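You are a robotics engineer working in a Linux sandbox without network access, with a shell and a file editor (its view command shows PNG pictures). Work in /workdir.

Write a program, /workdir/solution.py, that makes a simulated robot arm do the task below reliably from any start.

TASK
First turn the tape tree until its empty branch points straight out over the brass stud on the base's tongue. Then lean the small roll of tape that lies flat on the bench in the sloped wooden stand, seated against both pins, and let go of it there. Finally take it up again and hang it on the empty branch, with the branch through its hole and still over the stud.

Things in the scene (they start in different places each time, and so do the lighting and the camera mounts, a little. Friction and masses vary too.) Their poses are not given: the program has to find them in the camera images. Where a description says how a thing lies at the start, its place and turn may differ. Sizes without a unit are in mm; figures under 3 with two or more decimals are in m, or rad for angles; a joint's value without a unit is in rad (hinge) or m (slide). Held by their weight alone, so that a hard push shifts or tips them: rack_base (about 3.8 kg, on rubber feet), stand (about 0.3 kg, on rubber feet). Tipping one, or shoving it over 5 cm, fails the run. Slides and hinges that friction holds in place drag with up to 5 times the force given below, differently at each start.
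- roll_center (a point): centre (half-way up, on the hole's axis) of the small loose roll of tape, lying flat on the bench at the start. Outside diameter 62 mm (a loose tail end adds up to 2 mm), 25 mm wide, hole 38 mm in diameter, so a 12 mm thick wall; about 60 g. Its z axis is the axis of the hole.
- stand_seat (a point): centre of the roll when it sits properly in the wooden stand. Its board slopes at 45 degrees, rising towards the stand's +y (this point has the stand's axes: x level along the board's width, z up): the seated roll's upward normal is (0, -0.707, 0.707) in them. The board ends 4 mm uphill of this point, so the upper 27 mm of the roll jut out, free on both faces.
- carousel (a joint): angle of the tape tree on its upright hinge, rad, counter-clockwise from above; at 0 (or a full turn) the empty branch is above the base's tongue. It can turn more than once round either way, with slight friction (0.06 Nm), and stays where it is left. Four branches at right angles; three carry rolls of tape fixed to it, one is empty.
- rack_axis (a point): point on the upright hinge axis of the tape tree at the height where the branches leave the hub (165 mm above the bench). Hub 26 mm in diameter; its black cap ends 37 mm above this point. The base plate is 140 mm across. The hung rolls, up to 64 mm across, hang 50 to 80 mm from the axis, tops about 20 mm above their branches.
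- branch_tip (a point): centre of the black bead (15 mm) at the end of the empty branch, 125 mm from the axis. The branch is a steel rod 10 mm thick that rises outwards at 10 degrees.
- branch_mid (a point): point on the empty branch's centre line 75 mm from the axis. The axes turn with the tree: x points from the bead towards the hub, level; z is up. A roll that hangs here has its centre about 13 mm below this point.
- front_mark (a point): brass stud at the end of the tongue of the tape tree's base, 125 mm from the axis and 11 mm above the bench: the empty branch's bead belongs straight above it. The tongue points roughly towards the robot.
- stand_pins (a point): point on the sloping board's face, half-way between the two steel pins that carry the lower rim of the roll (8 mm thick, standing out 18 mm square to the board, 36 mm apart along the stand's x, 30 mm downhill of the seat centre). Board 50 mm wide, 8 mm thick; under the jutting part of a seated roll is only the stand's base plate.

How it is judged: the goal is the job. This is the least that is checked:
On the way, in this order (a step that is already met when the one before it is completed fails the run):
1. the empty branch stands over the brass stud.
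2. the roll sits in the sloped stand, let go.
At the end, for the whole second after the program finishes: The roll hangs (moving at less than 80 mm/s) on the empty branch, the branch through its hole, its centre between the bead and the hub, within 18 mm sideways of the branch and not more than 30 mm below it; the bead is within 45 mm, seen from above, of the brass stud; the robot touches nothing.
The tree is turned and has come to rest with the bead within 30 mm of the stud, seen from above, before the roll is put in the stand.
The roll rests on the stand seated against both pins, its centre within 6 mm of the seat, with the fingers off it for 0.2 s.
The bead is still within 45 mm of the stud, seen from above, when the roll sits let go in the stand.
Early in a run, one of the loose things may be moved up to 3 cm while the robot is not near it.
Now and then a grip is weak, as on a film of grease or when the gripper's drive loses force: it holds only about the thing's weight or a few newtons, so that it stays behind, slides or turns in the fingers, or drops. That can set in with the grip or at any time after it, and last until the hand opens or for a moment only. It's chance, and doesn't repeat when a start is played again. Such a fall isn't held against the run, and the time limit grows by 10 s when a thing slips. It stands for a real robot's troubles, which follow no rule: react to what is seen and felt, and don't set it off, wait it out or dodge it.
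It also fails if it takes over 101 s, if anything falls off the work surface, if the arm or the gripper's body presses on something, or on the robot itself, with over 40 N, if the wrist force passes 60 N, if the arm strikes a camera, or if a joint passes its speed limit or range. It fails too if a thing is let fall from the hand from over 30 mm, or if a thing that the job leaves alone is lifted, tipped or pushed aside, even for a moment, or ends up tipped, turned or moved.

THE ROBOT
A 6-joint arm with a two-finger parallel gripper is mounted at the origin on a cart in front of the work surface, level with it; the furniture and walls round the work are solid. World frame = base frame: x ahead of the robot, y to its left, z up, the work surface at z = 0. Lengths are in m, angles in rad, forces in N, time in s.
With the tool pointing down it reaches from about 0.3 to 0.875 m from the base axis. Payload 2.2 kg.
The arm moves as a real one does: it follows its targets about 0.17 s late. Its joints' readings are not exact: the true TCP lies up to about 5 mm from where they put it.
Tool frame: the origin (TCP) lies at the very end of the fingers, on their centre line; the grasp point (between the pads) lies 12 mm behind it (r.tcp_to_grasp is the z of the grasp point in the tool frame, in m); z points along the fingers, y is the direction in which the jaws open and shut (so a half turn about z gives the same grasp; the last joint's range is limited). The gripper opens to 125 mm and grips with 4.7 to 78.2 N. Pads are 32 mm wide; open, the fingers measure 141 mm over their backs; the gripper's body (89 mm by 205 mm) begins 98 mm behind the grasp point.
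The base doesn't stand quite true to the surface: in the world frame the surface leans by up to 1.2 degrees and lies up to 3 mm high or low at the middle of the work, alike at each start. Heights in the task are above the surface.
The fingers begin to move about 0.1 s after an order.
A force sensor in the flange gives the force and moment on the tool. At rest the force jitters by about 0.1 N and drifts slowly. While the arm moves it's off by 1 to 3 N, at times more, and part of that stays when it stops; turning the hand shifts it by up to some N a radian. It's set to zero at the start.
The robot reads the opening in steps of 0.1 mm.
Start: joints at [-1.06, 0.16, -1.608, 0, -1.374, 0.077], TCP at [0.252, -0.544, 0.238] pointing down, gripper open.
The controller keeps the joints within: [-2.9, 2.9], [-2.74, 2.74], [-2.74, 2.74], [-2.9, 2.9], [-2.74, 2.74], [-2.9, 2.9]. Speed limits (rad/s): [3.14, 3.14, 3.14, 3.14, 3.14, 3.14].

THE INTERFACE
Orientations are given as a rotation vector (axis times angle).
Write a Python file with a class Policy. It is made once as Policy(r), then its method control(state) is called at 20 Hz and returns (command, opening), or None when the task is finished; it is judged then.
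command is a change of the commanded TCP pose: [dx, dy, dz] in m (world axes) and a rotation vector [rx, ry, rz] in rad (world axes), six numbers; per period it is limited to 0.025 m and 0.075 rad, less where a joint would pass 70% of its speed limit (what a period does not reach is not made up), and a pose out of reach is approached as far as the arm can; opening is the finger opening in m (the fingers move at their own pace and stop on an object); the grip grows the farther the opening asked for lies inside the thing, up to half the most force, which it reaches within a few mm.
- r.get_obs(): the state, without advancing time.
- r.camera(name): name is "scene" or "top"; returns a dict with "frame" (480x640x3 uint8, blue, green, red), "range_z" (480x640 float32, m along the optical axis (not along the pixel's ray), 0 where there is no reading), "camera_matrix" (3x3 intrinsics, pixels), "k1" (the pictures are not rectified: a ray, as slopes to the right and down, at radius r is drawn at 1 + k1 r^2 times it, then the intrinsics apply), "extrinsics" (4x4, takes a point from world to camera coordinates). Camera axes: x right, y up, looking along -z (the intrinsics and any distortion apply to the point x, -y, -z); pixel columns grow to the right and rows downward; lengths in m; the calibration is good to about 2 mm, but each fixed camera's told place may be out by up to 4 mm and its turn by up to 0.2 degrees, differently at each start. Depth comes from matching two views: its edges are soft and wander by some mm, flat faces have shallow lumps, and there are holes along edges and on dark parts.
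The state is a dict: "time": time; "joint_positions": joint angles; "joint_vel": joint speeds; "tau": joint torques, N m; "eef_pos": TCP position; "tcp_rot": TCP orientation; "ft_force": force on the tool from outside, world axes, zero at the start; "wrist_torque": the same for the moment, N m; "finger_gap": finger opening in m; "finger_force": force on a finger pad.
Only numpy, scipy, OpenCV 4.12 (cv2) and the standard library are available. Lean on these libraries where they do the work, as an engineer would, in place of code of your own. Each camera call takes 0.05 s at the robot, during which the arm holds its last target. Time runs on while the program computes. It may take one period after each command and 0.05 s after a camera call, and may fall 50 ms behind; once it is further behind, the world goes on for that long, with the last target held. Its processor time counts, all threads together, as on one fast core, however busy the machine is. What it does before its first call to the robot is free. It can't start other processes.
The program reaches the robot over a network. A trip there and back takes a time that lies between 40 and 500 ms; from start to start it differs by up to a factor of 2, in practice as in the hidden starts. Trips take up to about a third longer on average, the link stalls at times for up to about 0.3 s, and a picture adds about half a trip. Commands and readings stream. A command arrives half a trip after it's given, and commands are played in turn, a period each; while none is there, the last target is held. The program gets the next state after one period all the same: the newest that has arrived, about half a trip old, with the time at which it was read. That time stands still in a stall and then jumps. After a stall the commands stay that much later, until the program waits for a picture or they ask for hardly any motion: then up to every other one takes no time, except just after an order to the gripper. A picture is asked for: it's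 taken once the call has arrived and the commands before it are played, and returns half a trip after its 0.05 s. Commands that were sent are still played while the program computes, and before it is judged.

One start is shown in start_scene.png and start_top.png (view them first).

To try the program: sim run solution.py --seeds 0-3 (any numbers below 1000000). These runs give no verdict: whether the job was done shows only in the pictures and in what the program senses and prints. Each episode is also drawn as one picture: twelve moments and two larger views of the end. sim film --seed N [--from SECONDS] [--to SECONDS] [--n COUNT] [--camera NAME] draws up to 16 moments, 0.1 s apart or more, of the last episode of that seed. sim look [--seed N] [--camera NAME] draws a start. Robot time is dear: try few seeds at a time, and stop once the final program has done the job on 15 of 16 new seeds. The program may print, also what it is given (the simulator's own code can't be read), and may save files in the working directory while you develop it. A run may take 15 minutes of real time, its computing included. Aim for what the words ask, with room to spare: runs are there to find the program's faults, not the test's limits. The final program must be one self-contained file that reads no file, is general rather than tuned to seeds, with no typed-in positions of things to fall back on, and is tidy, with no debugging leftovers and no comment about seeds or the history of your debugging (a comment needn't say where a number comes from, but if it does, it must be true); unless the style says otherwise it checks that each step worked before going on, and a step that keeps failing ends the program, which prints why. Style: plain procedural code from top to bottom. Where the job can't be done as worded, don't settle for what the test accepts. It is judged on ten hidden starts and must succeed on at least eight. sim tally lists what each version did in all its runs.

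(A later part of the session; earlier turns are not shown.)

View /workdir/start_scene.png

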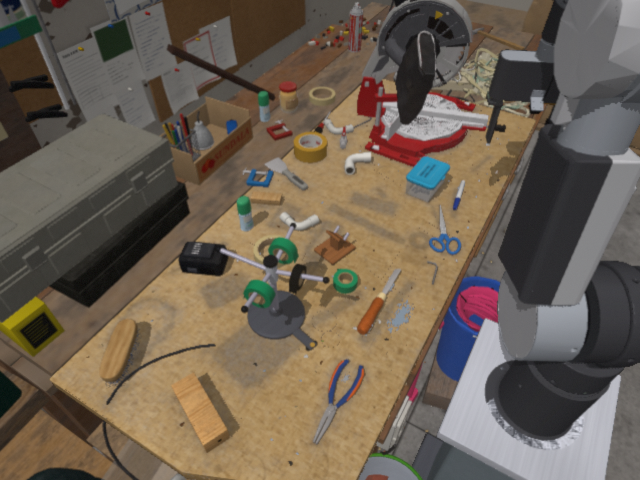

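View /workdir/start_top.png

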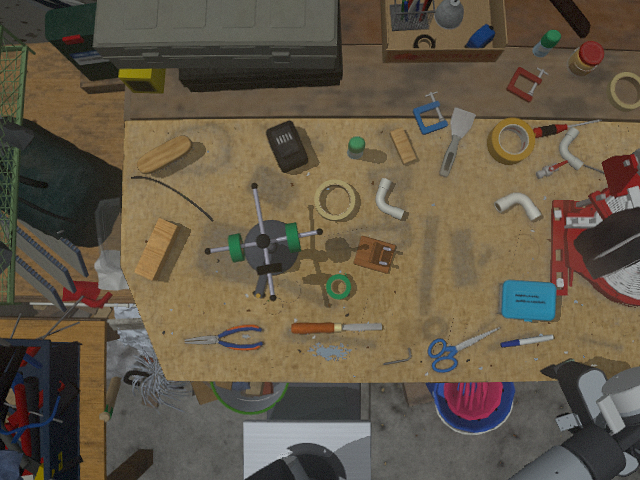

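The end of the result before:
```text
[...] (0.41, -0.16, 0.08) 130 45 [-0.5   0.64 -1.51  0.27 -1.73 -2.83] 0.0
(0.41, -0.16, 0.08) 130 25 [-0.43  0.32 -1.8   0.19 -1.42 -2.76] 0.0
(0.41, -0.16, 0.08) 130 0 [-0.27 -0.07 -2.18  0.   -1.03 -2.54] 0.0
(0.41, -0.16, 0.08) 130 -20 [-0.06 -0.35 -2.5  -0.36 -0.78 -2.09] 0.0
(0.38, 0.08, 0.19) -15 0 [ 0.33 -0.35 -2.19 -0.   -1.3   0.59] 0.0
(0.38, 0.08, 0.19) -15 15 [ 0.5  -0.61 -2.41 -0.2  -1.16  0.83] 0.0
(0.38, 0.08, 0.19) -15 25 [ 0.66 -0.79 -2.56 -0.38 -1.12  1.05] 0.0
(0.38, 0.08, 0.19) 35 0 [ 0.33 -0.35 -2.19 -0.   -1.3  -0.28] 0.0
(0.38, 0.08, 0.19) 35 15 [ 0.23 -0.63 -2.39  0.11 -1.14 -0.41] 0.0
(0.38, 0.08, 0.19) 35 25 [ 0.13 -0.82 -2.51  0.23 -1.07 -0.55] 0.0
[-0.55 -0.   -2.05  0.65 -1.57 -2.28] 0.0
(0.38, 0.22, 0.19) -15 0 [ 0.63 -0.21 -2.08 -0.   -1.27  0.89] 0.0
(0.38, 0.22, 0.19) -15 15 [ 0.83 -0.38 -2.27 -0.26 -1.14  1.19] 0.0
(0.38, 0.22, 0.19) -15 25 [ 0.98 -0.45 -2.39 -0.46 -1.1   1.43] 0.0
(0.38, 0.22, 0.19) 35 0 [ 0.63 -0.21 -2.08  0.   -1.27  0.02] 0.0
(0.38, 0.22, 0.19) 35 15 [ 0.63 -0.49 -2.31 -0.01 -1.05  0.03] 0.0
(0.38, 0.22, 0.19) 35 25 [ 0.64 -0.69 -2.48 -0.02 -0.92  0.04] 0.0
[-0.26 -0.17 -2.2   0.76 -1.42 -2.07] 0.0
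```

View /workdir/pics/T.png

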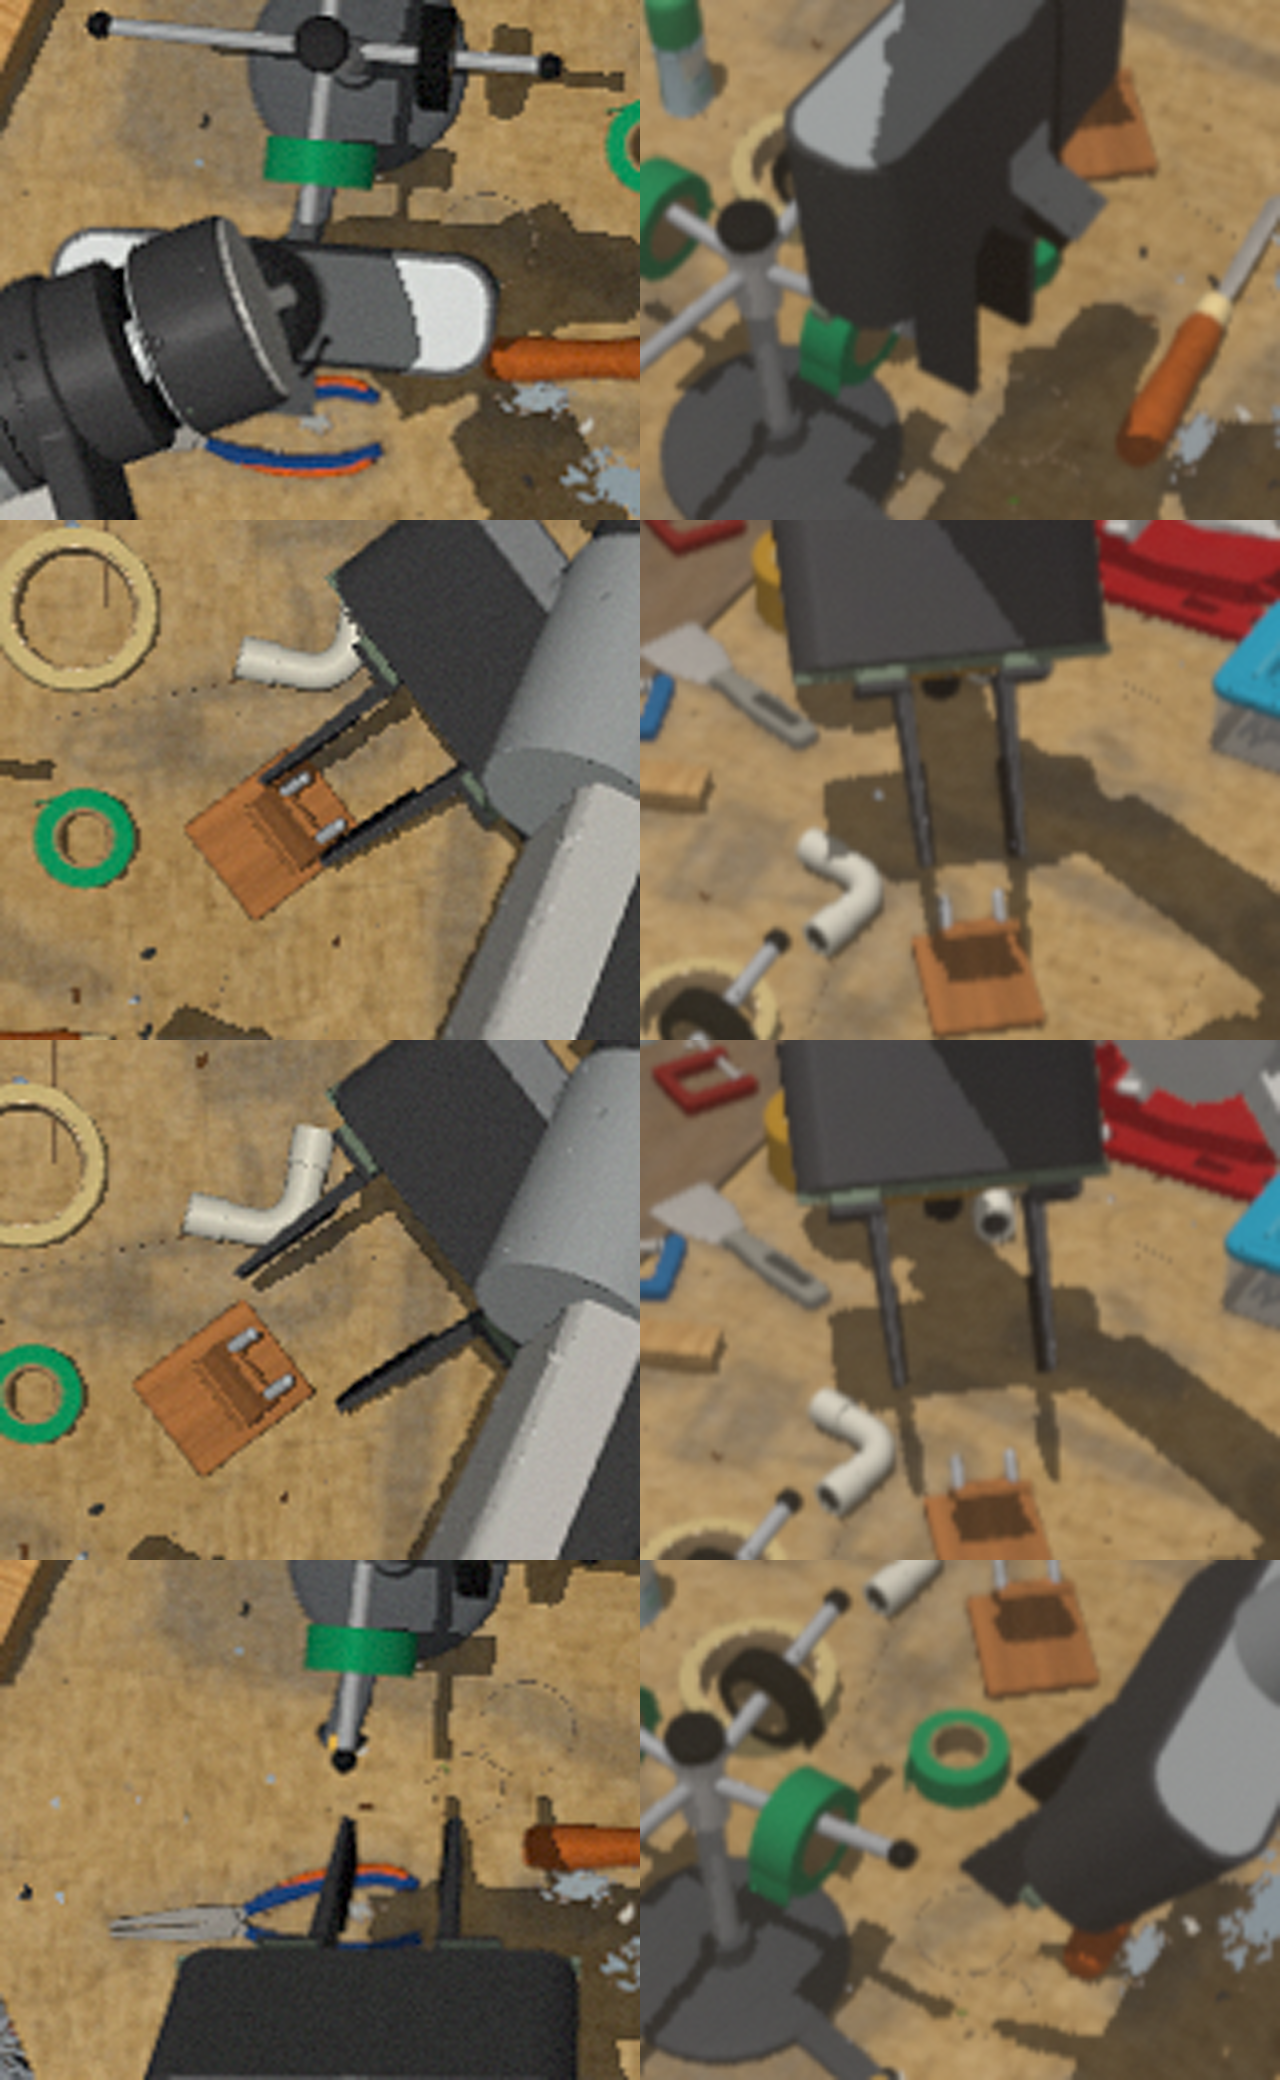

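```bash
cd /workdir; cat > solution.py <<'E'
"""Turn the tape tree to its stud, seat the loose roll in the stand, then hang it on the tree.

Planning is done in the bench frame, in which z is the height above the bench. A hand pose is
[x, y, z, yaw, lean]: the grasp point, the heading of the tool's x axis, and how far the fingers
are tipped from straight down towards that heading. The jaws therefore always shut level.
Things are located by drawing their outlines into the pictures and fitting these to the colours.
The steps that move the robot are generators which yield one command per control period.
"""
from types import SimpleNamespace

import cv2
import numpy as np
from scipy import ndimage, optimize
from scipy.spatial.transform import Rotation

UP = np.array([0.0, 0.0, 1.0])
PERIOD = 0.05
REACH = (0.28, 0.87)
WRIST_TURN = np.radians(155)    # usable yaw to either side of the arm's own heading
HAND_LENGTH = 0.38              # from the grasp point back to the wrist
PAD_HALF, FINGER_THICK = 0.016, 0.008

ROLL_R, ROLL_HALF = 0.031, 0.0125
CORE_R = 0.0215                 # where the green tape ends and the cardboard core begins
OPEN_GAP, SHUT_GAP, BEAD_GAP = 0.084, 0.050, 0.040

HUB_Z, CAP_Z, CAP_R, STUD_Z = 0.165, 0.198, 0.015, 0.011
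TIP_R, BEAD_R, HANG_R = 0.125, 0.0075, 0.075
RISE = np.radians(10)

SLOPE, SEAT_Z = np.radians(45), 0.070
CARRY_Z, OVER_TREE_Z = 0.145, 0.255


class Setback(Exception):
    """A step did not work, but may be tried again."""


class Failure(Exception):
    """The job cannot be finished."""


# ---------------------------------------------------------------- geometry

def level(angle):
    return np.stack([np.cos(angle), np.sin(angle), np.zeros_like(angle)], -1)


def heading(p):
    return np.arctan2(p[..., 1], p[..., 0])


def wrap(angle):
    return (angle + np.pi) % (2 * np.pi) - np.pi


def box(xs, ys, zs):
    return np.array([[x, y, z] for x in xs for y in ys for z in zs])


def circle(radius, z, count):
    return radius * level(np.arange(count) * 2 * np.pi / count) + z * UP


def tool_axes(yaw, lean):
    return Rotation.from_euler("ZYX", [yaw, -lean, np.pi]).as_matrix()


def tipped(yaw, tilt):
    """The vertical, tipped by tilt away from the heading yaw."""
    return np.cos(tilt) * UP - np.sin(tilt) * level(yaw)


def axes_round(axis):
    side = np.cross(np.eye(3)[abs(axis).argmin()], axis)
    side /= np.linalg.norm(side)
    return np.c_[side, np.cross(axis, side), axis]


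def in_reach(p):
    radius = np.hypot(p[..., 0], p[..., 1])
    return (p[..., 0] > 0.15) & (radius > REACH[0]) & (radius < REACH[1])


def on_branch(tree, angle, radius):
    """Points on the centre line of a branch; tree is [x, y, angle of the empty branch]."""
    along = level(angle) + np.tan(RISE) * UP
    return np.append(tree[:2], HUB_Z) + np.asarray(radius)[..., None] * along


def seat_of(stand):
    """The centre of a seated roll; stand is [x, y, uphill heading]."""
    return np.append(stand[:2], SEAT_Z)


# ---------------------------------------------------------------- cameras

def bench_frame(plane):
    """The pose in the world of the bench z = a x + b y + c."""
    frame = np.eye(4)
    frame[:3, :3] = Rotation.from_rotvec([plane[1], -plane[0], 0]).as_matrix()
    frame[2, 3] = plane[2]
    return frame


def set_up_camera(shot):
    """The pixel rays of a camera, and its pose above the bench as it sees the bench itself."""
    k, (rows, cols) = shot["camera_matrix"], shot["range_z"].shape
    x, y = np.meshgrid((np.arange(cols) - k[0, 2]) / k[0, 0], (np.arange(rows) - k[1, 2]) / k[1, 1])
    drawn, scale = x * x + y * y, 1.0
    for _ in range(6):
        scale = 1 + shot["k1"] * drawn / scale ** 2
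    rays = np.dstack([x / scale, -y / scale, -np.ones_like(x)]).astype(np.float32)

    pose = np.linalg.inv(shot["extrinsics"])
    p = cv2.transform(rays * shot["range_z"][..., None], pose[:3])[::3, ::3]
    p = p[in_reach(p) & (abs(p[..., 2]) < 0.025)]
    terms, keep = np.c_[p[:, :2], np.ones(len(p))], np.ones(len(p), bool)
    for _ in range(6):
        plane = np.linalg.lstsq(terms[keep], p[keep, 2], rcond=None)[0]
        off = p[:, 2] - terms @ plane
        keep = abs(off) < 2.2 * off[keep].std()
    return SimpleNamespace(rays=rays, plane=plane, k=k, k1=shot["k1"],
                           pose=np.linalg.inv(bench_frame(plane)) @ pose)


def make_view(camera, shot):
    points = cv2.transform(camera.rays * shot["range_z"][..., None], camera.pose[:3])
    points[shot["range_z"] == 0] = np.nan
    return SimpleNamespace(k=camera.k, k1=camera.k1, pose=camera.pose, points=points,
                           image=shot["frame"].astype(np.float32))


def look(cell, names=("top", "scene")):
    return [make_view(cell.cameras[name], cell.robot.camera(name)) for name in names]


def project(view, p):
    q = (p - view.pose[:3, 3]) @ view.pose[:3, :3]
    x, y = q[..., 0] / -q[..., 2], q[..., 1] / q[..., 2]
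    scale, k = 1 + view.k1 * (x * x + y * y), view.k
    return np.stack([k[0, 0] * x * scale + k[0, 2], k[1, 1] * y * scale + k[1, 2]], -1)


def sample(view, image, p):
    uv = project(view, p)
    return ndimage.map_coordinates(image, [uv[..., 1], uv[..., 0]], order=1, mode="nearest")


def pixels_for(view, centre, length):
    return length * view.k[0, 0] / ((view.pose[:3, 3] - centre) @ view.pose[:3, 2])


def patch(view, centre, radius):
    """Coordinates, colours and points of the pixels that show a ball round centre."""
    middle, size = project(view, centre), pixels_for(view, centre, radius)
    low = np.maximum(middle - size, 0).astype(int)
    high = np.clip(middle + size + 1, low, view.image.shape[1::-1]).astype(int)
    v, u = np.mgrid[low[1]:high[1], low[0]:high[0]]
    near = np.hypot(u - middle[0], v - middle[1]) < size
    u, v = u[near], v[near]
    return np.c_[u, v].astype(float), view.image[v, u], view.points[v, u]


def cover(view, corners, uv):
    """How much of each pixel the convex body with these corners covers, from 0 to 1."""
    flat = project(view, corners)
    hull = flat[cv2.convexHull(flat.astype(np.float32), returnPoints=False)[:, 0]]
    edge = np.roll(hull, -1, 0) - hull
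    inward = np.c_[-edge[:, 1], edge[:, 0]] / (np.hypot(*edge.T)[:, None] + 1e-12)
    depth = (inward @ uv.T - (hull * inward).sum(1)[:, None]).min(0)
    return 0.5 + 0.5 * np.tanh(depth / 0.8)


def solve(residuals, start, **options):
    """Least squares over lengths and angles, with steps that suit pictures."""
    start = np.asarray(start, float)
    fit = optimize.least_squares(lambda x: residuals(start + x - 1), np.ones(len(start)),
                                 diff_step=1e-5, x_scale="jac", ftol=1e-3, max_nfev=25, **options)
    return start + fit.x - 1, fit.fun


def ramp(value, low, high):
    return np.clip((value - low) / (high - low), 0, 1)


def redness(bgr):
    return (bgr[..., 2] - bgr[..., 1]) / (bgr[..., 2] + bgr[..., 1] + 1)


def warmth(bgr):
    return (bgr[..., 2] - bgr[..., 0]) / (bgr[..., 2] + bgr[..., 0] + 1)


def greenness(bgr):
    blue, green, red = bgr[..., 0], bgr[..., 1], bgr[..., 2]
    return ramp((green - red) / (green + red + 15), -0.05, 0.4) * (green > blue + 5)


def blobs(mask, points, least):
    count, labels, stats, _ = cv2.connectedComponentsWithStats(mask.astype(np.uint8))
    return [points[labels == i] for i in range(1, count) if stats[i, cv2.CC_STAT_AREA] >= least]


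# ---------------------------------------------------------------- seeing the tree

def knob_pixel(view, centre, radius):
    """The pixel of the black bead or cap near centre, or None if none stands out there."""
    uv, colours, _ = patch(view, centre, radius + 0.018)
    spot, size, value = project(view, centre), pixels_for(view, centre, radius), colours.max(1)
    for margin in (4, 2, 1.5, 1.5):
        near = np.hypot(*(uv - spot).T) < size + margin
        if not near.any():
            return None
        black = np.percentile(value[near], 8)
        weight = ramp(value, 2.2 * black + 20, 1.4 * black + 5) * near
        spot = weight @ uv / weight.sum()
    return spot if 0.35 < weight.sum() / (np.pi * size ** 2) < 1.4 else None


def knobs_of(tree):
    beads = on_branch(tree, tree[2] + np.arange(4) * np.pi / 2, TIP_R)
    return np.vstack([beads, np.append(tree[:2], CAP_Z)])


def track_tree(top, tree):
    """Refine the tree's pose on its black knobs; None if fewer than two agree."""
    for _ in range(2):
        spots = [knob_pixel(top, p, r) for p, r in zip(knobs_of(tree), [BEAD_R] * 4 + [CAP_R])]
        seen = [i for i, spot in enumerate(spots) if spot is not None]
        if len(seen) < 2:
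            return None
        uv = np.array([spots[i] for i in seen])
        tree, off = solve(lambda t: (project(top, knobs_of(t)[seen]) - uv).ravel(), tree,
                          loss="cauchy", f_scale=0.5)
    return tree if (np.hypot(off[::2], off[1::2]) < 1).sum() >= 2 else None


def find_tree(top):
    """Match a cross to the points at branch height, and tell the empty branch from the others."""
    high = in_reach(top.points) & (top.points[..., 2] > 0.15) & (top.points[..., 2] < 0.215)
    size, half = 0.004, 220
    grid = np.zeros((half, 2 * half), np.float32)
    index = (top.points[high][:, :2] / size + [0, half]).astype(int)
    grid[index[:, 0], index[:, 1]] = 1
    grid = cv2.GaussianBlur(cv2.dilate(grid, np.ones((2, 2))), (0, 0), 1.0)
    x, y = np.mgrid[-36:37, -36:37] * size
    matches = []
    for angle in np.radians(np.arange(0, 90, 6)):
        a = abs(x * np.cos(angle) + y * np.sin(angle))
        b = abs(y * np.cos(angle) - x * np.sin(angle))
        along, across = np.maximum(a, b), np.minimum(a, b)
        rod = (across < 0.006) & (along < TIP_R)
        free = (across > 0.04) | ((across > 0.015) & (along > 0.095))
        score = cv2.filter2D(grid, -1, (rod / rod.sum() - 2 * free / free.sum()).astype(np.float32))
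        i, j = np.unravel_index(score.argmax(), score.shape)
        matches.append((score[i, j], i * size, (j - half) * size, angle))
    score, *tree = max(matches)
    tree = track_tree(top, np.array(tree)) if score > 0.4 else None
    if tree is None:
        raise Failure("the tape tree cannot be made out")

    # Bare steel is bright in every colour, whereas each roll is dark in at least one.
    dullest, angles = top.image.min(2), tree[2] + np.arange(4) * np.pi / 2
    shine = [np.percentile(sample(top, dullest, on_branch(tree, a, np.linspace(0.04, 0.1, 25))), 10)
             for a in angles]
    return np.append(tree[:2], angles[np.argmax(shine)])


def find_stud(views, tree):
    """The heading from the axis to the yellow spot at the end of the dark tongue."""
    angles = heading(-tree) + np.radians(np.arange(-80, 80, 0.25))
    foot, out = np.append(tree[:2], STUD_Z), level(angles)[:, None]
    stud = foot + TIP_R * out
    score = 0
    for view in views:
        yellow = view.image[..., 2] - view.image[..., 0]
        spot, rim, tongue = (sample(view, yellow, p).mean(1) for p in (
            stud + circle(0.002, 0, 6), stud + circle(0.009, -0.002, 12),
            foot + np.linspace(0.08, 0.11, 7)[:, None] * out))
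        score = score + spot - rim - 0.5 * tongue
    if score.max() < 15:
        raise Failure("the brass stud cannot be made out")
    return angles[score.argmax()]


# ---------------------------------------------------------------- seeing the stand

def stand_misfit(view, near):
    """A function that compares the stand, drawn at a given pose, with the picture round near."""
    uv, colours, points = patch(view, np.append(near[:2], 0.02), 0.075)
    clear = ~(points[:, 2] > 0.08) & (greenness(colours) < 0.05)
    uv, red = uv[clear], redness(colours[clear])
    slope = Rotation.from_rotvec([0, -SLOPE, 0]).as_matrix()
    plate = box([-0.0405, 0.049], [-0.037, 0.037], [0.001, 0.006])
    board = box([-0.038, 0.004], [-0.025, 0.025], [-0.0205, -ROLL_HALF]) @ slope.T + SEAT_Z * UP
    pin = np.vstack([circle(0.004, -ROLL_HALF, 8), circle(0.004, 0.0055, 8)])
    pins = [(pin + [-0.03, y, 0]) @ slope.T + SEAT_Z * UP for y in (-0.018, 0.018)]

    def misfit(stand):
        turn = Rotation.from_rotvec(stand[2] * UP).as_matrix()
        parts = [cover(view, p @ turn.T + np.append(stand[:2], 0), uv) for p in [plate, board] + pins]
        wood, steel = np.maximum(*parts[:2]), np.maximum(*parts[2:])
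        if (view.pose[:3, 3] - seat_of(stand)) @ tipped(stand[2], SLOPE) < 0.3:
            steel = steel * (1 - parts[1])
        layers = np.c_[(1 - wood) * (1 - steel), wood * (1 - steel)]
        tones = np.linalg.solve(layers.T @ layers + 0.01 * np.eye(2), layers.T @ red)
        return red - layers @ tones
    return misfit


def fit_stand(views, stand):
    """The refined pose of the stand, and the typical colour error that remains."""
    misfits = [stand_misfit(view, stand) for view in views]
    stand, off = solve(lambda s: np.concatenate([f(s) for f in misfits]), stand,
                       loss="soft_l1", f_scale=0.02)
    return stand, np.minimum(abs(off), 0.06).mean()


def find_stand(top):
    p, red = top.points, redness(top.image)
    boards = blobs(in_reach(p) & (p[..., 2] > 0.04) & (p[..., 2] < 0.075) & (red > 0.17) & (red < 0.4),
                   p, 50)
    fits = []
    for board in boards:
        middle = np.median(board[:, :2], 0)
        misfit = stand_misfit(top, middle)
        starts = [np.append(middle, a) for a in np.radians(np.arange(-180, 180, 15))]
        fits.append(fit_stand([top], min(starts, key=lambda s: abs(misfit(s)).sum())))
    stand, error = min(fits, key=lambda fit: fit[1], default=(None, np.inf))
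    if error > 0.02:
        raise Setback("the stand cannot be made out")
    return stand


# ---------------------------------------------------------------- seeing the roll and the fingers

def roll_misfit(views, near):
    """A function that compares a roll with the green round near. Grey things may hide it."""
    wall = np.vstack([circle(ROLL_R, -ROLL_HALF, 20), circle(ROLL_R, ROLL_HALF, 20)])
    core = circle(CORE_R, ROLL_HALF, 16)
    patches = []
    for view in views:
        uv, colours, points = patch(view, near, 0.055)
        green, offset = greenness(colours), points - near
        other_green = (green > 0.1) & (np.linalg.norm(offset, axis=1) > 0.06)
        in_front = offset @ view.pose[:3, 2] > 0.05
        telling = ((green > 0.1) | (warmth(colours) > 0.15)) & ~other_green & ~in_front
        patches.append((view, uv[telling], green[telling]))

    def misfit(centre, axis):
        off = []
        for view, uv, green in patches:
            facing = axes_round(axis) * np.copysign(1, (view.pose[:3, 3] - centre) @ axis)
            drawn = cover(view, wall @ facing.T + centre, uv)
            off.append(drawn * (1 - cover(view, core @ facing.T + centre, uv)) - green)
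        return np.concatenate(off)
    return misfit, sum(green.sum() for _, _, green in patches)


def fit_roll(views, centre, axis):
    """The roll near a guess: centre, axis, and the share of its green that the fit gets wrong."""
    misfit, area = roll_misfit(views, centre)
    if area < 60:
        return SimpleNamespace(centre=centre, axis=axis, error=np.inf)
    turn = axes_round(axis)

    def axis_at(x):
        return turn @ Rotation.from_rotvec([x[3], x[4], 0]).apply(UP)

    def residuals(x):
        return np.r_[misfit(x[:3], axis_at(x)), 40 * (x[:3] - centre), x[3:]]

    x, off = solve(residuals, np.r_[centre, 0, 0])
    return SimpleNamespace(centre=x[:3], axis=axis_at(x), error=(off[:-5] ** 2).sum() / area)


def find_roll(views, tree):
    """The loose roll, however it lies."""
    side_branches = on_branch(tree, tree[2] + np.arange(1, 4) * np.pi / 2, 0.065)
    fits = []
    for view in views:
        p = view.points
        for blob in blobs((greenness(view.image) > 0.7) & in_reach(p) & (p[..., 2] < 0.22), p, 60):
            centre = np.median(blob, 0) - 0.01 * view.pose[:3, 2]
            if np.linalg.norm(side_branches - centre, axis=1).min() < 0.05:
                continue
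            if np.ptp(blob[:, :2], axis=0).max() < 0.042:
                continue
            misfit, _ = roll_misfit(views, centre)
            axes = [UP] + [tipped(yaw, tilt) for tilt in (np.pi / 4, np.pi / 2)
                           for yaw in np.arange(8) * np.pi ** 2 / 16 / tilt]
            axes.sort(key=lambda axis: (misfit(centre, axis) ** 2).sum())
            for axis in axes[:3]:
                fits.append(fit_roll(views, centre, axis))
                if fits[-1].error < 0.08:
                    return fits[-1]
    roll = min(fits, key=lambda fit: fit.error, default=None)
    if roll is None or roll.error > 0.2:
        raise Setback("the loose roll cannot be made out")
    return roll


def finger_offset(views, pose, gap, tip):
    """How far the cameras see the fingers from where pose puts them; None if they do not fit."""
    axes = tool_axes(*pose[3:])
    fingers = [box([-PAD_HALF, PAD_HALF], side * (gap / 2 + np.array([0, FINGER_THICK])),
                   [-0.1, tip]) @ axes.T + pose[:3] for side in (-1, 1)]
    patches = []
    for view in views:
        for finger in fingers:
            uv, colours, _ = patch(view, finger[1::2].mean(0) - 0.02 * axes[:, 2], 0.042)
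            dark = ramp(warmth(colours), 0.28, 0.1) * ramp(colours.max(1), 130, 90)
            telling = greenness(colours) < 0.1
            patches.append((view, finger, uv[telling], dark[telling]))

    def residuals(offset):
        return np.concatenate([cover(view, finger + offset, uv) - dark
                               for view, finger, uv, dark in patches])

    starts = box(*[[-0.005, 0, 0.005]] * 3)
    offset, _ = solve(residuals, min(starts, key=lambda s: (residuals(s) ** 2).sum()))
    return offset if np.linalg.norm(offset) < 0.018 else None


# ---------------------------------------------------------------- moving the arm

def step(cell, pose):
    """One period: command the hand to pose."""
    axes = tool_axes(*pose[3:])
    tcp = pose[:3] - cell.offset + cell.tip * axes[:, 2]
    position = cell.bench[:3, :3] @ tcp + cell.bench[:3, 3]
    rotation = Rotation.from_matrix(cell.bench[:3, :3] @ axes)
    command = np.r_[position - cell.position, (rotation * cell.rotation.inv()).as_rotvec()]
    cell.pose, cell.position, cell.rotation = pose, position, rotation
    yield command, cell.opening
    if cell.holding and cell.state["finger_gap"] < SHUT_GAP + 0.004:
        cell.holding = False
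        raise Setback("the roll slipped out of the fingers")


def pause(cell, periods):
    for _ in range(periods):
        yield from step(cell, cell.pose)


def settle(cell):
    """Wait for the arm. If it stops short of its target, make up the difference."""
    for _ in range(3):
        yield from pause(cell, 4)
        for _ in range(18):
            yield from pause(cell, 1)
            state = cell.state
            still = abs(state["joint_vel"]).max() < 0.025
            if still and np.linalg.norm(state["eef_pos"] - cell.position) < 0.002:
                return
        if np.linalg.norm(state["eef_pos"] - cell.position) > 0.015:
            break
        cell.position, cell.rotation = state["eef_pos"], Rotation.from_rotvec(state["tcp_rot"])
    cell.pose = reported_pose(cell)
    raise Setback("the arm did not reach its target")


def reported_pose(cell):
    """Take the arm's own reading as the commanded pose, and return it as a hand pose."""
    state = cell.state
    cell.position, cell.rotation = state["eef_pos"], Rotation.from_rotvec(state["tcp_rot"])
    axes = cell.bench[:3, :3].T @ cell.rotation.as_matrix()
    point = (cell.position - cell.bench[:3, 3]) @ cell.bench[:3, :3] - cell.tip * axes[:, 2]
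    yaw, pitch, _ = Rotation.from_matrix(axes).as_euler("ZYX")
    return np.r_[point + cell.offset, heading(point) + wrap(yaw - heading(point)), -pitch]


def ease(duration):
    """Progress per period for a move that would take duration at its top speed."""
    count = int((duration + min(0.4, 0.15 + duration)) / PERIOD) + 1
    t = (np.arange(count) + 0.5) / count
    speed = np.sin(ramp(np.minimum(t, 1 - t), 0, min(0.5, 0.4 / (count * PERIOD))) * np.pi / 2) ** 2
    return np.cumsum(speed) / speed.sum()


def move(cell, goal, speed=0.3, force=None):
    """Go straight to goal. With a force limit, back out and give up when it is passed."""
    start, rest = cell.pose, cell.state["ft_force"]
    way, passed = goal - start, []
    for share in ease(max(np.linalg.norm(way[:3]) / speed, np.linalg.norm(way[3:]) / 1.2)):
        passed.append(cell.pose)
        yield from step(cell, start + share * way)
        if force and np.linalg.norm(cell.state["ft_force"] - rest) > force:
            for pose in passed[::-2]:
                yield from step(cell, pose)
            raise Setback("the hand met something in its way")


def at_height(pose, z):
    return np.r_[pose[:2], z, pose[3:]]


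def travel(cell, goal, z):
    """Rise to at least z, cross to above goal, and stay up there."""
    if cell.pose[2] < z - 0.005:
        yield from move(cell, at_height(cell.pose, z), 0.25)
    yield from move(cell, at_height(goal, max(z, goal[2])))


def set_fingers(cell, opening):
    cell.opening, cell.holding = opening, False
    yield from pause(cell, 6)
    for _ in range(20):
        before = cell.state
        yield from pause(cell, 2)
        moved = abs(cell.state["finger_gap"] - before["finger_gap"]) > 0.0003
        if cell.state["time"] > before["time"] and not moved:
            if cell.state["finger_force"] > 2 or abs(cell.state["finger_gap"] - opening) < 0.002:
                return


def usable_yaw(point, yaw):
    return heading(point) + np.clip(wrap(yaw - heading(point)), -WRIST_TURN, WRIST_TURN)


# ---------------------------------------------------------------- turning the tree

def show_pose(cell):
    """A pose beside the stud in which both cameras see the fingers and what they hold."""
    point = np.append(cell.tree[:2], 0.2) + 0.22 * level(cell.stud + np.radians(40))
    return np.r_[point, np.radians(90), np.radians(40)]


def calibrate_hand(cell, views):
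    """Learn from the fingers in the pictures where the hand really is."""
    offset = finger_offset(views, cell.pose, cell.state["finger_gap"], cell.tip)
    if offset is None:
        raise Setback("the fingers cannot be made out")
    cell.offset = cell.offset + offset
    cell.pose = cell.pose + np.r_[offset, 0, 0]


def bead_pose(tree, angle, half_turns):
    return np.r_[on_branch(tree, angle, TIP_R) - 0.002 * UP, angle + half_turns * np.pi, 0]


def push_bead(cell, turn):
    """Straddle the empty branch's bead and push it round by turn, or as far as the wrist goes."""
    tree, play = cell.tree, np.sign(turn) * (BEAD_GAP / 2 - BEAD_R) / TIP_R
    angles = tree[2] + np.linspace(0, turn + play, 60)
    options = []
    for half_turns in range(-4, 5):
        twist = abs(angles + half_turns * np.pi - heading(on_branch(tree, angles, TIP_R)))
        options.append((np.cumprod(twist < WRIST_TURN).sum(), -twist[-1], half_turns))
    reached, _, half_turns = max(options)
    sweep = angles[reached - 1] - tree[2]

    cell.opening = BEAD_GAP
    start = bead_pose(tree, tree[2], half_turns)
    yield from travel(cell, start, OVER_TREE_Z - 0.015)
    yield from settle(cell)
    yield from move(cell, start, 0.08, force=10)
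    for share in ease(abs(sweep) / 0.8):
        yield from step(cell, bead_pose(tree, tree[2] + share * sweep, half_turns))
    yield from settle(cell)
    cell.tree = np.append(tree[:2], tree[2] + sweep - play)
    yield from move(cell, bead_pose(tree, cell.tree[2], half_turns), 0.08)
    yield from move(cell, at_height(cell.pose, OVER_TREE_Z), 0.2)
    yield from settle(cell)


def turn_tree(cell, tolerance):
    """Push until the bead is seen within tolerance of the stud."""
    shortfall = 0
    for pushes in range(5):
        turn = wrap(cell.stud - cell.tree[2])
        if abs(turn) * TIP_R < tolerance:
            return
        if pushes == 4:
            raise Failure("the empty branch does not come to rest over the stud")
        yield from push_bead(cell, turn + shortfall)
        expected = cell.tree
        cell.tree = track_tree(look(cell, ["top"])[0], expected)
        if cell.tree is None:
            yield from stand_back(cell)
            cell.tree = find_tree(look(cell, ["top"])[0])
        shortfall = np.clip(wrap(expected[2] - cell.tree[2]), -0.08, 0.08)


# ---------------------------------------------------------------- taking the roll

def obstacles(top, tree, roll):
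    """Points near the roll on everything else that stands above the bench."""
    z = cv2.medianBlur(np.nan_to_num(top.points[..., 2]), 5)
    near = np.linalg.norm(top.points[..., :2] - roll.centre[:2], axis=-1) < 0.3
    p = top.points[near & (z > 0.007) & (z < 0.13)]
    p = p[(p[:, 2] < 0.13) & (np.linalg.norm(p - roll.centre, axis=1) > ROLL_R + 0.011)]
    p = p[(np.linalg.norm(p[:, :2] - tree[:2], axis=1) > 0.15) | (p[:, 2] < 0.03)]
    p = p[(p[:, 2] > 0.06) | (np.linalg.norm(p - roll.centre, axis=1) < 0.12)][::3]
    angles = tree[2] + np.arange(4) * np.pi / 2
    rods = [on_branch(tree, a, np.linspace(0, TIP_R + BEAD_R, 9)) + BEAD_R * UP for a in angles]
    rolls = [on_branch(tree, a, 0.08) + side * ROLL_R * level(a + np.pi / 2) + 0.01 * UP
             for a in angles[1:] for side in (-1, 1)]
    return np.vstack([p, *rods, *rolls, np.append(tree[:2], CAP_Z)])


def clearance(pose, points):
    """The least distance from points to the open hand as it comes straight down to pose."""
    lifts = np.arange(0, 0.21, 0.03)[:, None, None] * UP
    p = (points - pose[:3] - lifts).reshape(-1, 3) @ tool_axes(*pose[3:])
    p[:, 1] = abs(p[:, 1])
    finger = [-PAD_HALF, OPEN_GAP / 2, -0.1], [PAD_HALF, OPEN_GAP / 2 + FINGER_THICK, 0.012]
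    body = [-0.045, -0.103, -0.3], [0.045, 0.103, -0.09]
    return min(np.maximum(low - p, p - high).max(1).min() for low, high in (finger, body))


def plan_grasp(cell, roll, points, slants):
    """A grasp across the roll's diameter. Slant is the angle from the roll's axis to the hand's."""
    axis = roll.axis * np.copysign(1, roll.axis[2])
    tilt, yaw = np.arccos(min(axis[2], 1)), heading(-axis)
    if tilt < np.radians(10):
        sides = [(a, 0.0) for a in np.radians(np.arange(0, 360, 15))]
    else:
        sides = [(yaw, tilt), (yaw + np.pi, np.pi - tilt)]
    options = []
    for yaw, tilt in sides:
        yaw = usable_yaw(roll.centre, yaw) if abs(wrap(usable_yaw(roll.centre, yaw) - yaw)) < 0.2 else None
        for rank, slant in enumerate(np.radians(slants) if yaw is not None else []):
            lean = tilt - slant
            back = tipped(yaw, lean)
            wrist = np.linalg.norm((roll.centre + HAND_LENGTH * back)[:2])
            if abs(lean) > np.radians(50) or not 0.25 < wrist < 0.85:
                continue
            lowest = roll.centre[2] - cell.tip * back[2] - PAD_HALF * abs(np.sin(lean))
            pose = np.r_[roll.centre + max(-0.006, (0.004 - lowest) / back[2]) * back, yaw, lean]
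            options.append((0.002 * rank + 0.001 * abs(yaw - cell.stand[2]), pose, slant))
    best = (-np.inf,)
    for bother, pose, slant in sorted(options, key=lambda option: option[0]):
        if 0.02 - bother > best[0]:
            room = clearance(pose, points)
            if room > 0.002 and min(room, 0.02) - bother > best[0]:
                best = (min(room, 0.02) - bother, pose, slant)
    if len(best) == 1:
        raise Failure("there is no room for the hand round the roll")
    return best[1:]


def take_roll(cell, top, roll, slants):
    """Grasp the roll and lift it."""
    pose, slant = plan_grasp(cell, roll, obstacles(top, cell.tree, roll), slants)
    cell.opening = OPEN_GAP
    near_tree = np.linalg.norm(cell.pose[:2] - cell.tree[:2]) < 0.2
    yield from travel(cell, pose, OVER_TREE_Z - 0.015 if near_tree else CARRY_Z)
    yield from move(cell, at_height(pose, pose[2] + 0.05), 0.25)
    yield from settle(cell)
    yield from move(cell, pose, 0.07, force=10)
    yield from settle(cell)
    yield from set_fingers(cell, SHUT_GAP)
    if abs(cell.state["finger_gap"] - 2 * ROLL_R) > 0.005:
        raise Setback("the fingers did not close on the roll")
    cell.holding = True
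    cell.grip, cell.slant = (roll.centre - pose[:3]) @ tool_axes(*pose[3:]), slant
    yield from move(cell, at_height(pose, CARRY_Z), 0.15)


def inspect_grip(cell, views):
    """Measure how the roll sits in the fingers, in case it has slid or turned."""
    yaw, lean = cell.pose[3:]
    axes = tool_axes(yaw, lean)
    guess = cell.pose[:3] + axes @ cell.grip
    roll = fit_roll(views, guess, tipped(yaw, lean + cell.slant))
    if roll.error > 0.1:
        fits = [fit_roll(views, guess - 0.005 * UP, tipped(yaw, lean + cell.slant + turn))
                for turn in np.radians([-45, 45, 90])]
        roll = min(fits + [roll], key=lambda fit: fit.error)
    if roll.error > 0.2:
        raise Setback("the roll cannot be made out in the fingers")
    calibrate_hand(cell, views)
    cell.grip = (roll.centre - cell.pose[:3]) @ axes
    slant = np.arctan2(-roll.axis @ level(yaw), roll.axis[2]) - lean
    cell.slant = np.pi / 4 + wrap(2 * (slant - np.pi / 4)) / 2


def roll_pose(cell, centre, yaw, lean):
    """The hand pose that puts the held roll's centre at centre."""
    return np.r_[centre - tool_axes(yaw, lean) @ cell.grip, yaw, lean]


# ---------------------------------------------------------------- the stand

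def is_seated(cell, roll):
    upright = abs(roll.axis @ tipped(cell.stand[2], SLOPE)) > np.cos(np.radians(8))
    return upright and np.linalg.norm(roll.centre - seat_of(cell.stand)) < 0.004


def seat_roll(cell):
    """Set the held roll in the stand, let go, and lift the hand away."""
    yaw = usable_yaw(cell.stand, cell.stand[2])
    yield from move(cell, roll_pose(cell, seat_of(cell.stand) + 0.06 * UP, yaw, np.radians(30)), 0.2)
    yield from settle(cell)
    views = look(cell)
    inspect_grip(cell, views)
    stand, error = fit_stand(views, cell.stand)
    if error < 0.02:
        cell.stand = stand

    yaw = usable_yaw(cell.stand, cell.stand[2])
    lean = np.clip(SLOPE - cell.slant, np.radians(-20), np.radians(55))
    skew = np.linalg.norm(tipped(yaw, lean + cell.slant) - tipped(cell.stand[2], SLOPE))
    pose = roll_pose(cell, seat_of(cell.stand) + (0.002 + min(ROLL_R * skew, 0.015)) * UP, yaw, lean)
    if abs(lean - cell.pose[4]) > 0.15:
        yield from move(cell, at_height(pose, cell.pose[2]))
    yield from move(cell, at_height(pose, pose[2] + 0.015), 0.08)
    yield from settle(cell)
    yield from move(cell, pose, 0.02, force=6)
    yield from settle(cell)
    yield from set_fingers(cell, OPEN_GAP)
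    yield from move(cell, np.r_[pose[:3] + 0.08 * UP - 0.03 * level(yaw), yaw, np.radians(30)], 0.15)
    yield from settle(cell)


# ---------------------------------------------------------------- the branch

def is_hung(cell, roll):
    out = level(cell.tree[2])
    radius = (roll.centre[:2] - cell.tree[:2]) @ out[:2]
    off = roll.centre - on_branch(cell.tree, cell.tree[2], radius)
    return 0.02 < radius < TIP_R and np.linalg.norm(off) < 0.022 and abs(roll.axis @ out) > 0.7


def hang_roll(cell):
    """Thread the held roll over the bead, lower it on to the branch, let go, and withdraw."""
    yield from travel(cell, show_pose(cell), 0.17)
    yield from settle(cell)
    views = look(cell)
    inspect_grip(cell, views)
    tree = track_tree(views[0], cell.tree)
    cell.tree = tree = find_tree(views[0]) if tree is None else tree

    yaw, wanted = wrap(tree[2] + np.pi), np.pi / 2 - RISE - cell.slant
    lean = np.clip(wanted, np.radians(-15), np.radians(25))
    if abs(lean - wanted) > np.radians(12):
        raise Setback("the roll has turned in the fingers")

    def at(radius, drop=0.0):
        return roll_pose(cell, on_branch(tree, tree[2], radius) - drop * UP, yaw, lean)

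    yield from move(cell, at(TIP_R + 0.055))
    yield from move(cell, at(TIP_R + 0.03), 0.1)
    yield from settle(cell)
    yield from move(cell, at(HANG_R + 0.015), 0.035, force=6)
    yield from move(cell, at(HANG_R, 0.011), 0.03, force=8)
    yield from settle(cell)
    yield from set_fingers(cell, OPEN_GAP + 0.01)
    yield from move(cell, at_height(cell.pose, OVER_TREE_Z), 0.15)
    yield from move(cell, at_height(show_pose(cell), OVER_TREE_Z))
    yield from settle(cell)


# ---------------------------------------------------------------- the job

def stand_back(cell):
    """Go back to where the arm started, out of both cameras' way."""
    yield from travel(cell, cell.home, OVER_TREE_Z)
    yield from settle(cell)


def survey(cell):
    """Set up the cameras and the arm's frame, and find the tree, the stud and the stand."""
    shots = {name: cell.robot.camera(name) for name in ("top", "scene")}
    cell.cameras = {name: set_up_camera(shot) for name, shot in shots.items()}
    cell.bench = bench_frame(np.mean([camera.plane for camera in cell.cameras.values()], 0))
    top, scene = (make_view(cell.cameras[name], shots[name]) for name in ("top", "scene"))
    cell.stand = find_stand(top)

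    # Shift the scene camera so that it sees the stand where the top camera does.
    seen = cell.stand
    for _ in range(2):
        seen, _ = fit_stand([scene], seen)
    scene.pose[:2, 3] += cell.stand[:2] - seen[:2]

    cell.tree = find_tree(top)
    cell.stud = find_stud([top, scene], cell.tree)
    cell.state = cell.robot.get_obs()
    cell.home = cell.pose = reported_pose(cell)


def take_stock(cell, views):
    """Find the stand and the roll afresh."""
    roll = find_roll(views, cell.tree)
    if np.linalg.norm(roll.centre - seat_of(cell.stand)) > 0.06:
        cell.stand = find_stand(views[0])
    if roll.centre[2] < 0.024 and abs(roll.axis[2]) > 0.95:
        misfit, _ = roll_misfit(views[:1], roll.centre)
        xy, _ = solve(lambda xy: misfit(np.append(xy, ROLL_HALF), UP), roll.centre[:2])
        roll.centre, roll.axis = np.append(xy, ROLL_HALF), UP
    return roll


def job(cell):
    survey(cell)
    yield from travel(cell, show_pose(cell), 0.2)
    yield from settle(cell)
    views = look(cell)
    calibrate_hand(cell, views)
    tree = track_tree(views[0], cell.tree)
    cell.tree = find_tree(views[0]) if tree is None else tree
    yield from turn_tree(cell, 0.005)

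    # Each round looks where the roll is and does the step that comes next from there.
    been_seated, setbacks = False, 0
    for _ in range(10):
        try:
            if cell.holding:
                yield from seat_roll(cell)
            views = look(cell)
            roll = take_stock(cell, views)
            if been_seated and is_hung(cell, roll):
                tree = track_tree(views[0], cell.tree)
                cell.tree = find_tree(views[0]) if tree is None else tree
                yield from turn_tree(cell, 0.010)
                print("Done: the roll hangs on the empty branch, over the stud.")
                return
            if is_seated(cell, roll):
                been_seated = True
                yield from take_roll(cell, views[0], roll, [65, 55, 45])
                yield from hang_roll(cell)
            else:
                yield from take_roll(cell, views[0], roll, [15, 0, 30, 45, 60])
        except Setback as setback:
            setbacks += 1
            print(f"Setback at {cell.state['time']:.1f} s: {setback}.")
            if setbacks == 5:
                raise Failure(f"too many setbacks, the last being that {setback}") from None
            yield from recover(cell)
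    raise Failure("the roll does not stay where it is put")


def recover(cell):
    """After a setback: get clear, keeping the roll if it is still held."""
    try:
        if cell.holding:
            yield from move(cell, at_height(cell.pose, max(cell.pose[2], CARRY_Z)), 0.15)
            return
    except Setback:
        pass
    yield from set_fingers(cell, OPEN_GAP)
    yield from stand_back(cell)


def run(cell):
    try:
        yield from job(cell)
    except (Setback, Failure) as reason:
        print(f"Giving up: {reason}.")


class Policy:
    def __init__(self, robot):
        self.cell = SimpleNamespace(robot=robot, tip=-robot.tcp_to_grasp, offset=np.zeros(3),
                                    opening=OPEN_GAP, holding=False)
        self.commands = run(self.cell)

    def control(self, state):
        self.cell.state = state
        return next(self.commands, None)
E
cat > off.py <<'E'
import pickle,time,numpy as np,cv2
import solution as S
from solution import *
np.set_printoptions(suppress=True,precision=4,linewidth=170)
class R:
    def __init__(s,d):s.d=d
    def camera(s,n):return s.d[n]
    def get_obs(s):return s.d.get('obs') or s.d['s']
def mk(d):
    c=SimpleNamespace(robot=R(d),tip=.0115,offset=np.zeros(3));survey(c);return c
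if __name__=='__main__':
  ims=[]
  for k in range(12):
    d=pickle.load(open(f'data/c{k}.pkl','rb'));t=time.time();c=mk(d);t1=time.time();V=look(c);r0=find_roll(V,c.tree);roll=take_stock(c,V);t2=time.time()
    g=plan_grasp(c,roll,obstacles(V[0],c.tree,roll),[15,0,30,45,60]);t3=time.time()
    print(k,np.round([t1-t,t2-t1,t3-t2],2),'stand',c.stand,fit_stand(V,c.stand)[1].round(4),'roll',roll.centre,(r0.centre-roll.centre)*1e3,r0.axis,round(roll.error,3),np.degrees(g[0][3:]))
    print('    beads in scene',[None if (s:=knob_pixel(V[1],p,BEAD_R)) is None else (s-project(V[1],p)).round(1).tolist() for p in knobs_of(c.tree)[:4]])
    im=cv2.resize(d['top']['frame'],None,fx=3,fy=3,interpolation=cv2.INTER_CUBIC)
    for p,col in[(knobs_of(c.tree)[0],(0,0,255)),(np.append(c.tree[:2],STUD_Z)+TIP_R*level(c.stud),(255,0,0))]:
        cv2.circle(im,tuple((project(V[0],p)*3+1).round().astype(int)),14,col,1)
    u,v=(project(V[0],np.append(c.tree[:2],.1))*3).astype(int);ims.append(im[v-200:v+200,u-200:u+200])
  cv2.imwrite('pics/T.png',np.vstack([np.hstack(ims[i:i+4]) for i in(0,4,8)]))
  L,P=pickle.load(open('proto.pkl','rb'));c=mk(P['start'])
  for k in['prepick','preplace','placed','released','regrip','prehang','hung']:
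    c.robot=R(P[k]);c.state=P[k]['s'];pose=reported_pose(c);t=time.time();print(k,finger_offset(look(c),pose,c.state['finger_gap'],.0115),time.time()-t)
E
OMP_NUM_THREADS=1 python3 off.py
```

View /workdir/pics/T.png

```text
0 [0.25 1.21 0.03] stand [ 0.5479 -0.1838  2.2193] 0.0113 roll [ 0.5406 -0.0595  0.0125] [ 0.3319  0.1648 -2.7387] [ 0.0063 -0.0714  0.9974] 0.1 [-60. -15.]
    beads in scene [[0.0, 0.8], [0.1, -0.0], [-0.1, -0.7], [-0.4, 0.2]]
1 [0.22 0.13 0.02] stand [ 0.5248 -0.3652  1.7201] 0.0109 roll [ 0.5494 -0.0939  0.0125] [ 0.1589  0.0153 -3.1542] [ 0.0282 -0.0535  0.9982] 0.066 [105. -15.]
    beads in scene [None, [-0.8, 1.4], [-0.9, 3.0], [0.0, 0.9]]
2 [0.2  0.13 0.02] stand [ 0.5426 -0.2628  1.2392] 0.0105 roll [ 0.4327 -0.0934  0.0125] [-0.2487  0.1746 -2.0549] [ 0.0287 -0.0827  0.9962] 0.079 [ 75. -15.]
    beads in scene [None, [0.2, 2.1], [0.4, 0.9], [0.8, 0.3]]
3 [0.22 1.15 0.02] stand [ 0.4657 -0.2109  1.448 ] 0.0104 roll [0.5471 0.0161 0.0125] [-0.2045  0.4145 -3.5878] [ 0.0237 -0.074   0.997 ] 0.131 [-60. -15.]
    beads in scene [None, [0.5, 2.6], None, [0.3, 1.5]]
4 [0.21 0.14 0.02] stand [ 0.5057 -0.2869  1.3235] 0.0099 roll [0.5053 0.0003 0.0125] [-0.5256  0.4195 -1.4707] [ 0.0335 -0.0876  0.9956] 0.062 [ 75. -15.]
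    beads in scene [None, [0.0, 0.8], [0.9, 0.9], [0.7, 0.3]]
5 [0.21 0.14 0.02] stand [ 0.4481 -0.207   1.3183] 0.0107 roll [0.423  0.0129 0.0125] [-0.5917  0.4061 -2.4069] [ 0.0183 -0.0956  0.9953] 0.071 [ 75. -15.]
    beads in scene [[-1.2, 2.8], [0.0, 1.6], [-1.1, 2.7], [0.3, 0.4]]
6 [0.22 0.98 0.02] stand [ 0.6491 -0.2206  1.9336] 0.0098 roll [ 0.4879 -0.1158  0.0125] [-0.3428 -0.1378 -3.7687] [ 0.0542 -0.0411  0.9977] 0.109 [90.  0.]
    beads in scene [[0.5, 0.8], [-0.6, 0.3], None, None]
7 [0.2  1.1  0.02] stand [ 0.412  -0.1683  1.6862] 0.0109 roll [ 0.5598 -0.1682  0.0125] [ 0.123  -0.0474 -2.3006] [ 0.0401 -0.0637  0.9972] 0.134 [ 90. -15.]
    beads in scene [[-0.7, 0.3], [-1.4, 0.9], None, [-1.1, 1.0]]
8 [0.26 0.66 0.02] stand [ 0.5351 -0.3127  1.5293] 0.0112 roll [ 0.4088 -0.1067  0.0125] [-0.5253 -0.2152 -4.3444] [ 0.0319 -0.0473  0.9984] 0.139 [ 90. -15.]
    beads in scene [[-0.0, 0.5], [-1.7, 1.8], None, [-0.5, 2.1]]
9 [0.21 0.67 0.02] stand [ 0.4638 -0.3571  1.8308] 0.0107 roll [ 0.416  -0.1428  0.0125] [-0.1195 -0.1435 -4.1208] [ 0.03   -0.0527  0.9982] 0.123 [  0. -15.]
    beads in scene [None, [-1.2, 1.8], [-1.3, 1.8], [-0.8, 1.2]]
10 [0.2  1.03 0.02] stand [ 0.6083 -0.3197  1.5978] 0.0099 roll [ 0.5098 -0.1712  0.0125] [-0.0181 -0.1463 -2.1421] [ 0.0218 -0.0639  0.9977] 0.083 [ 90. -15.]
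    beads in scene [[1.0, 0.5], [-3.2, 1.4], [0.8, 0.8], [0.2, 1.0]]
11 [0.21 0.13 0.02] stand [ 0.466  -0.3627  1.3129] 0.0109 roll [ 0.4657 -0.1859  0.0125] [-0.0265 -0.2382 -3.7383] [ 0.0179 -0.0521  0.9985] 0.067 [ 75. -15.]
    beads in scene [None, [-1.4, 2.5], [-0.5, 1.6], [-0.7, 0.4]]
prepick [0.0039 0.0021 0.0043] 0.025534629821777344
preplace [ 0.0045  0.0024 -0.0033] 0.022381305694580078
placed [ 0.0049  0.0014 -0.0028] 0.021959781646728516
released [ 0.0042  0.0029 -0.0002] 0.021912574768066406
regrip [ 0.0051 -0.      0.0009] 0.018768787384033203
prehang [-0.0009  0.0042 -0.0024] 0.026857614517211914
hung [ 0.0011  0.0043 -0.001 ] 0.024183273315429688
```

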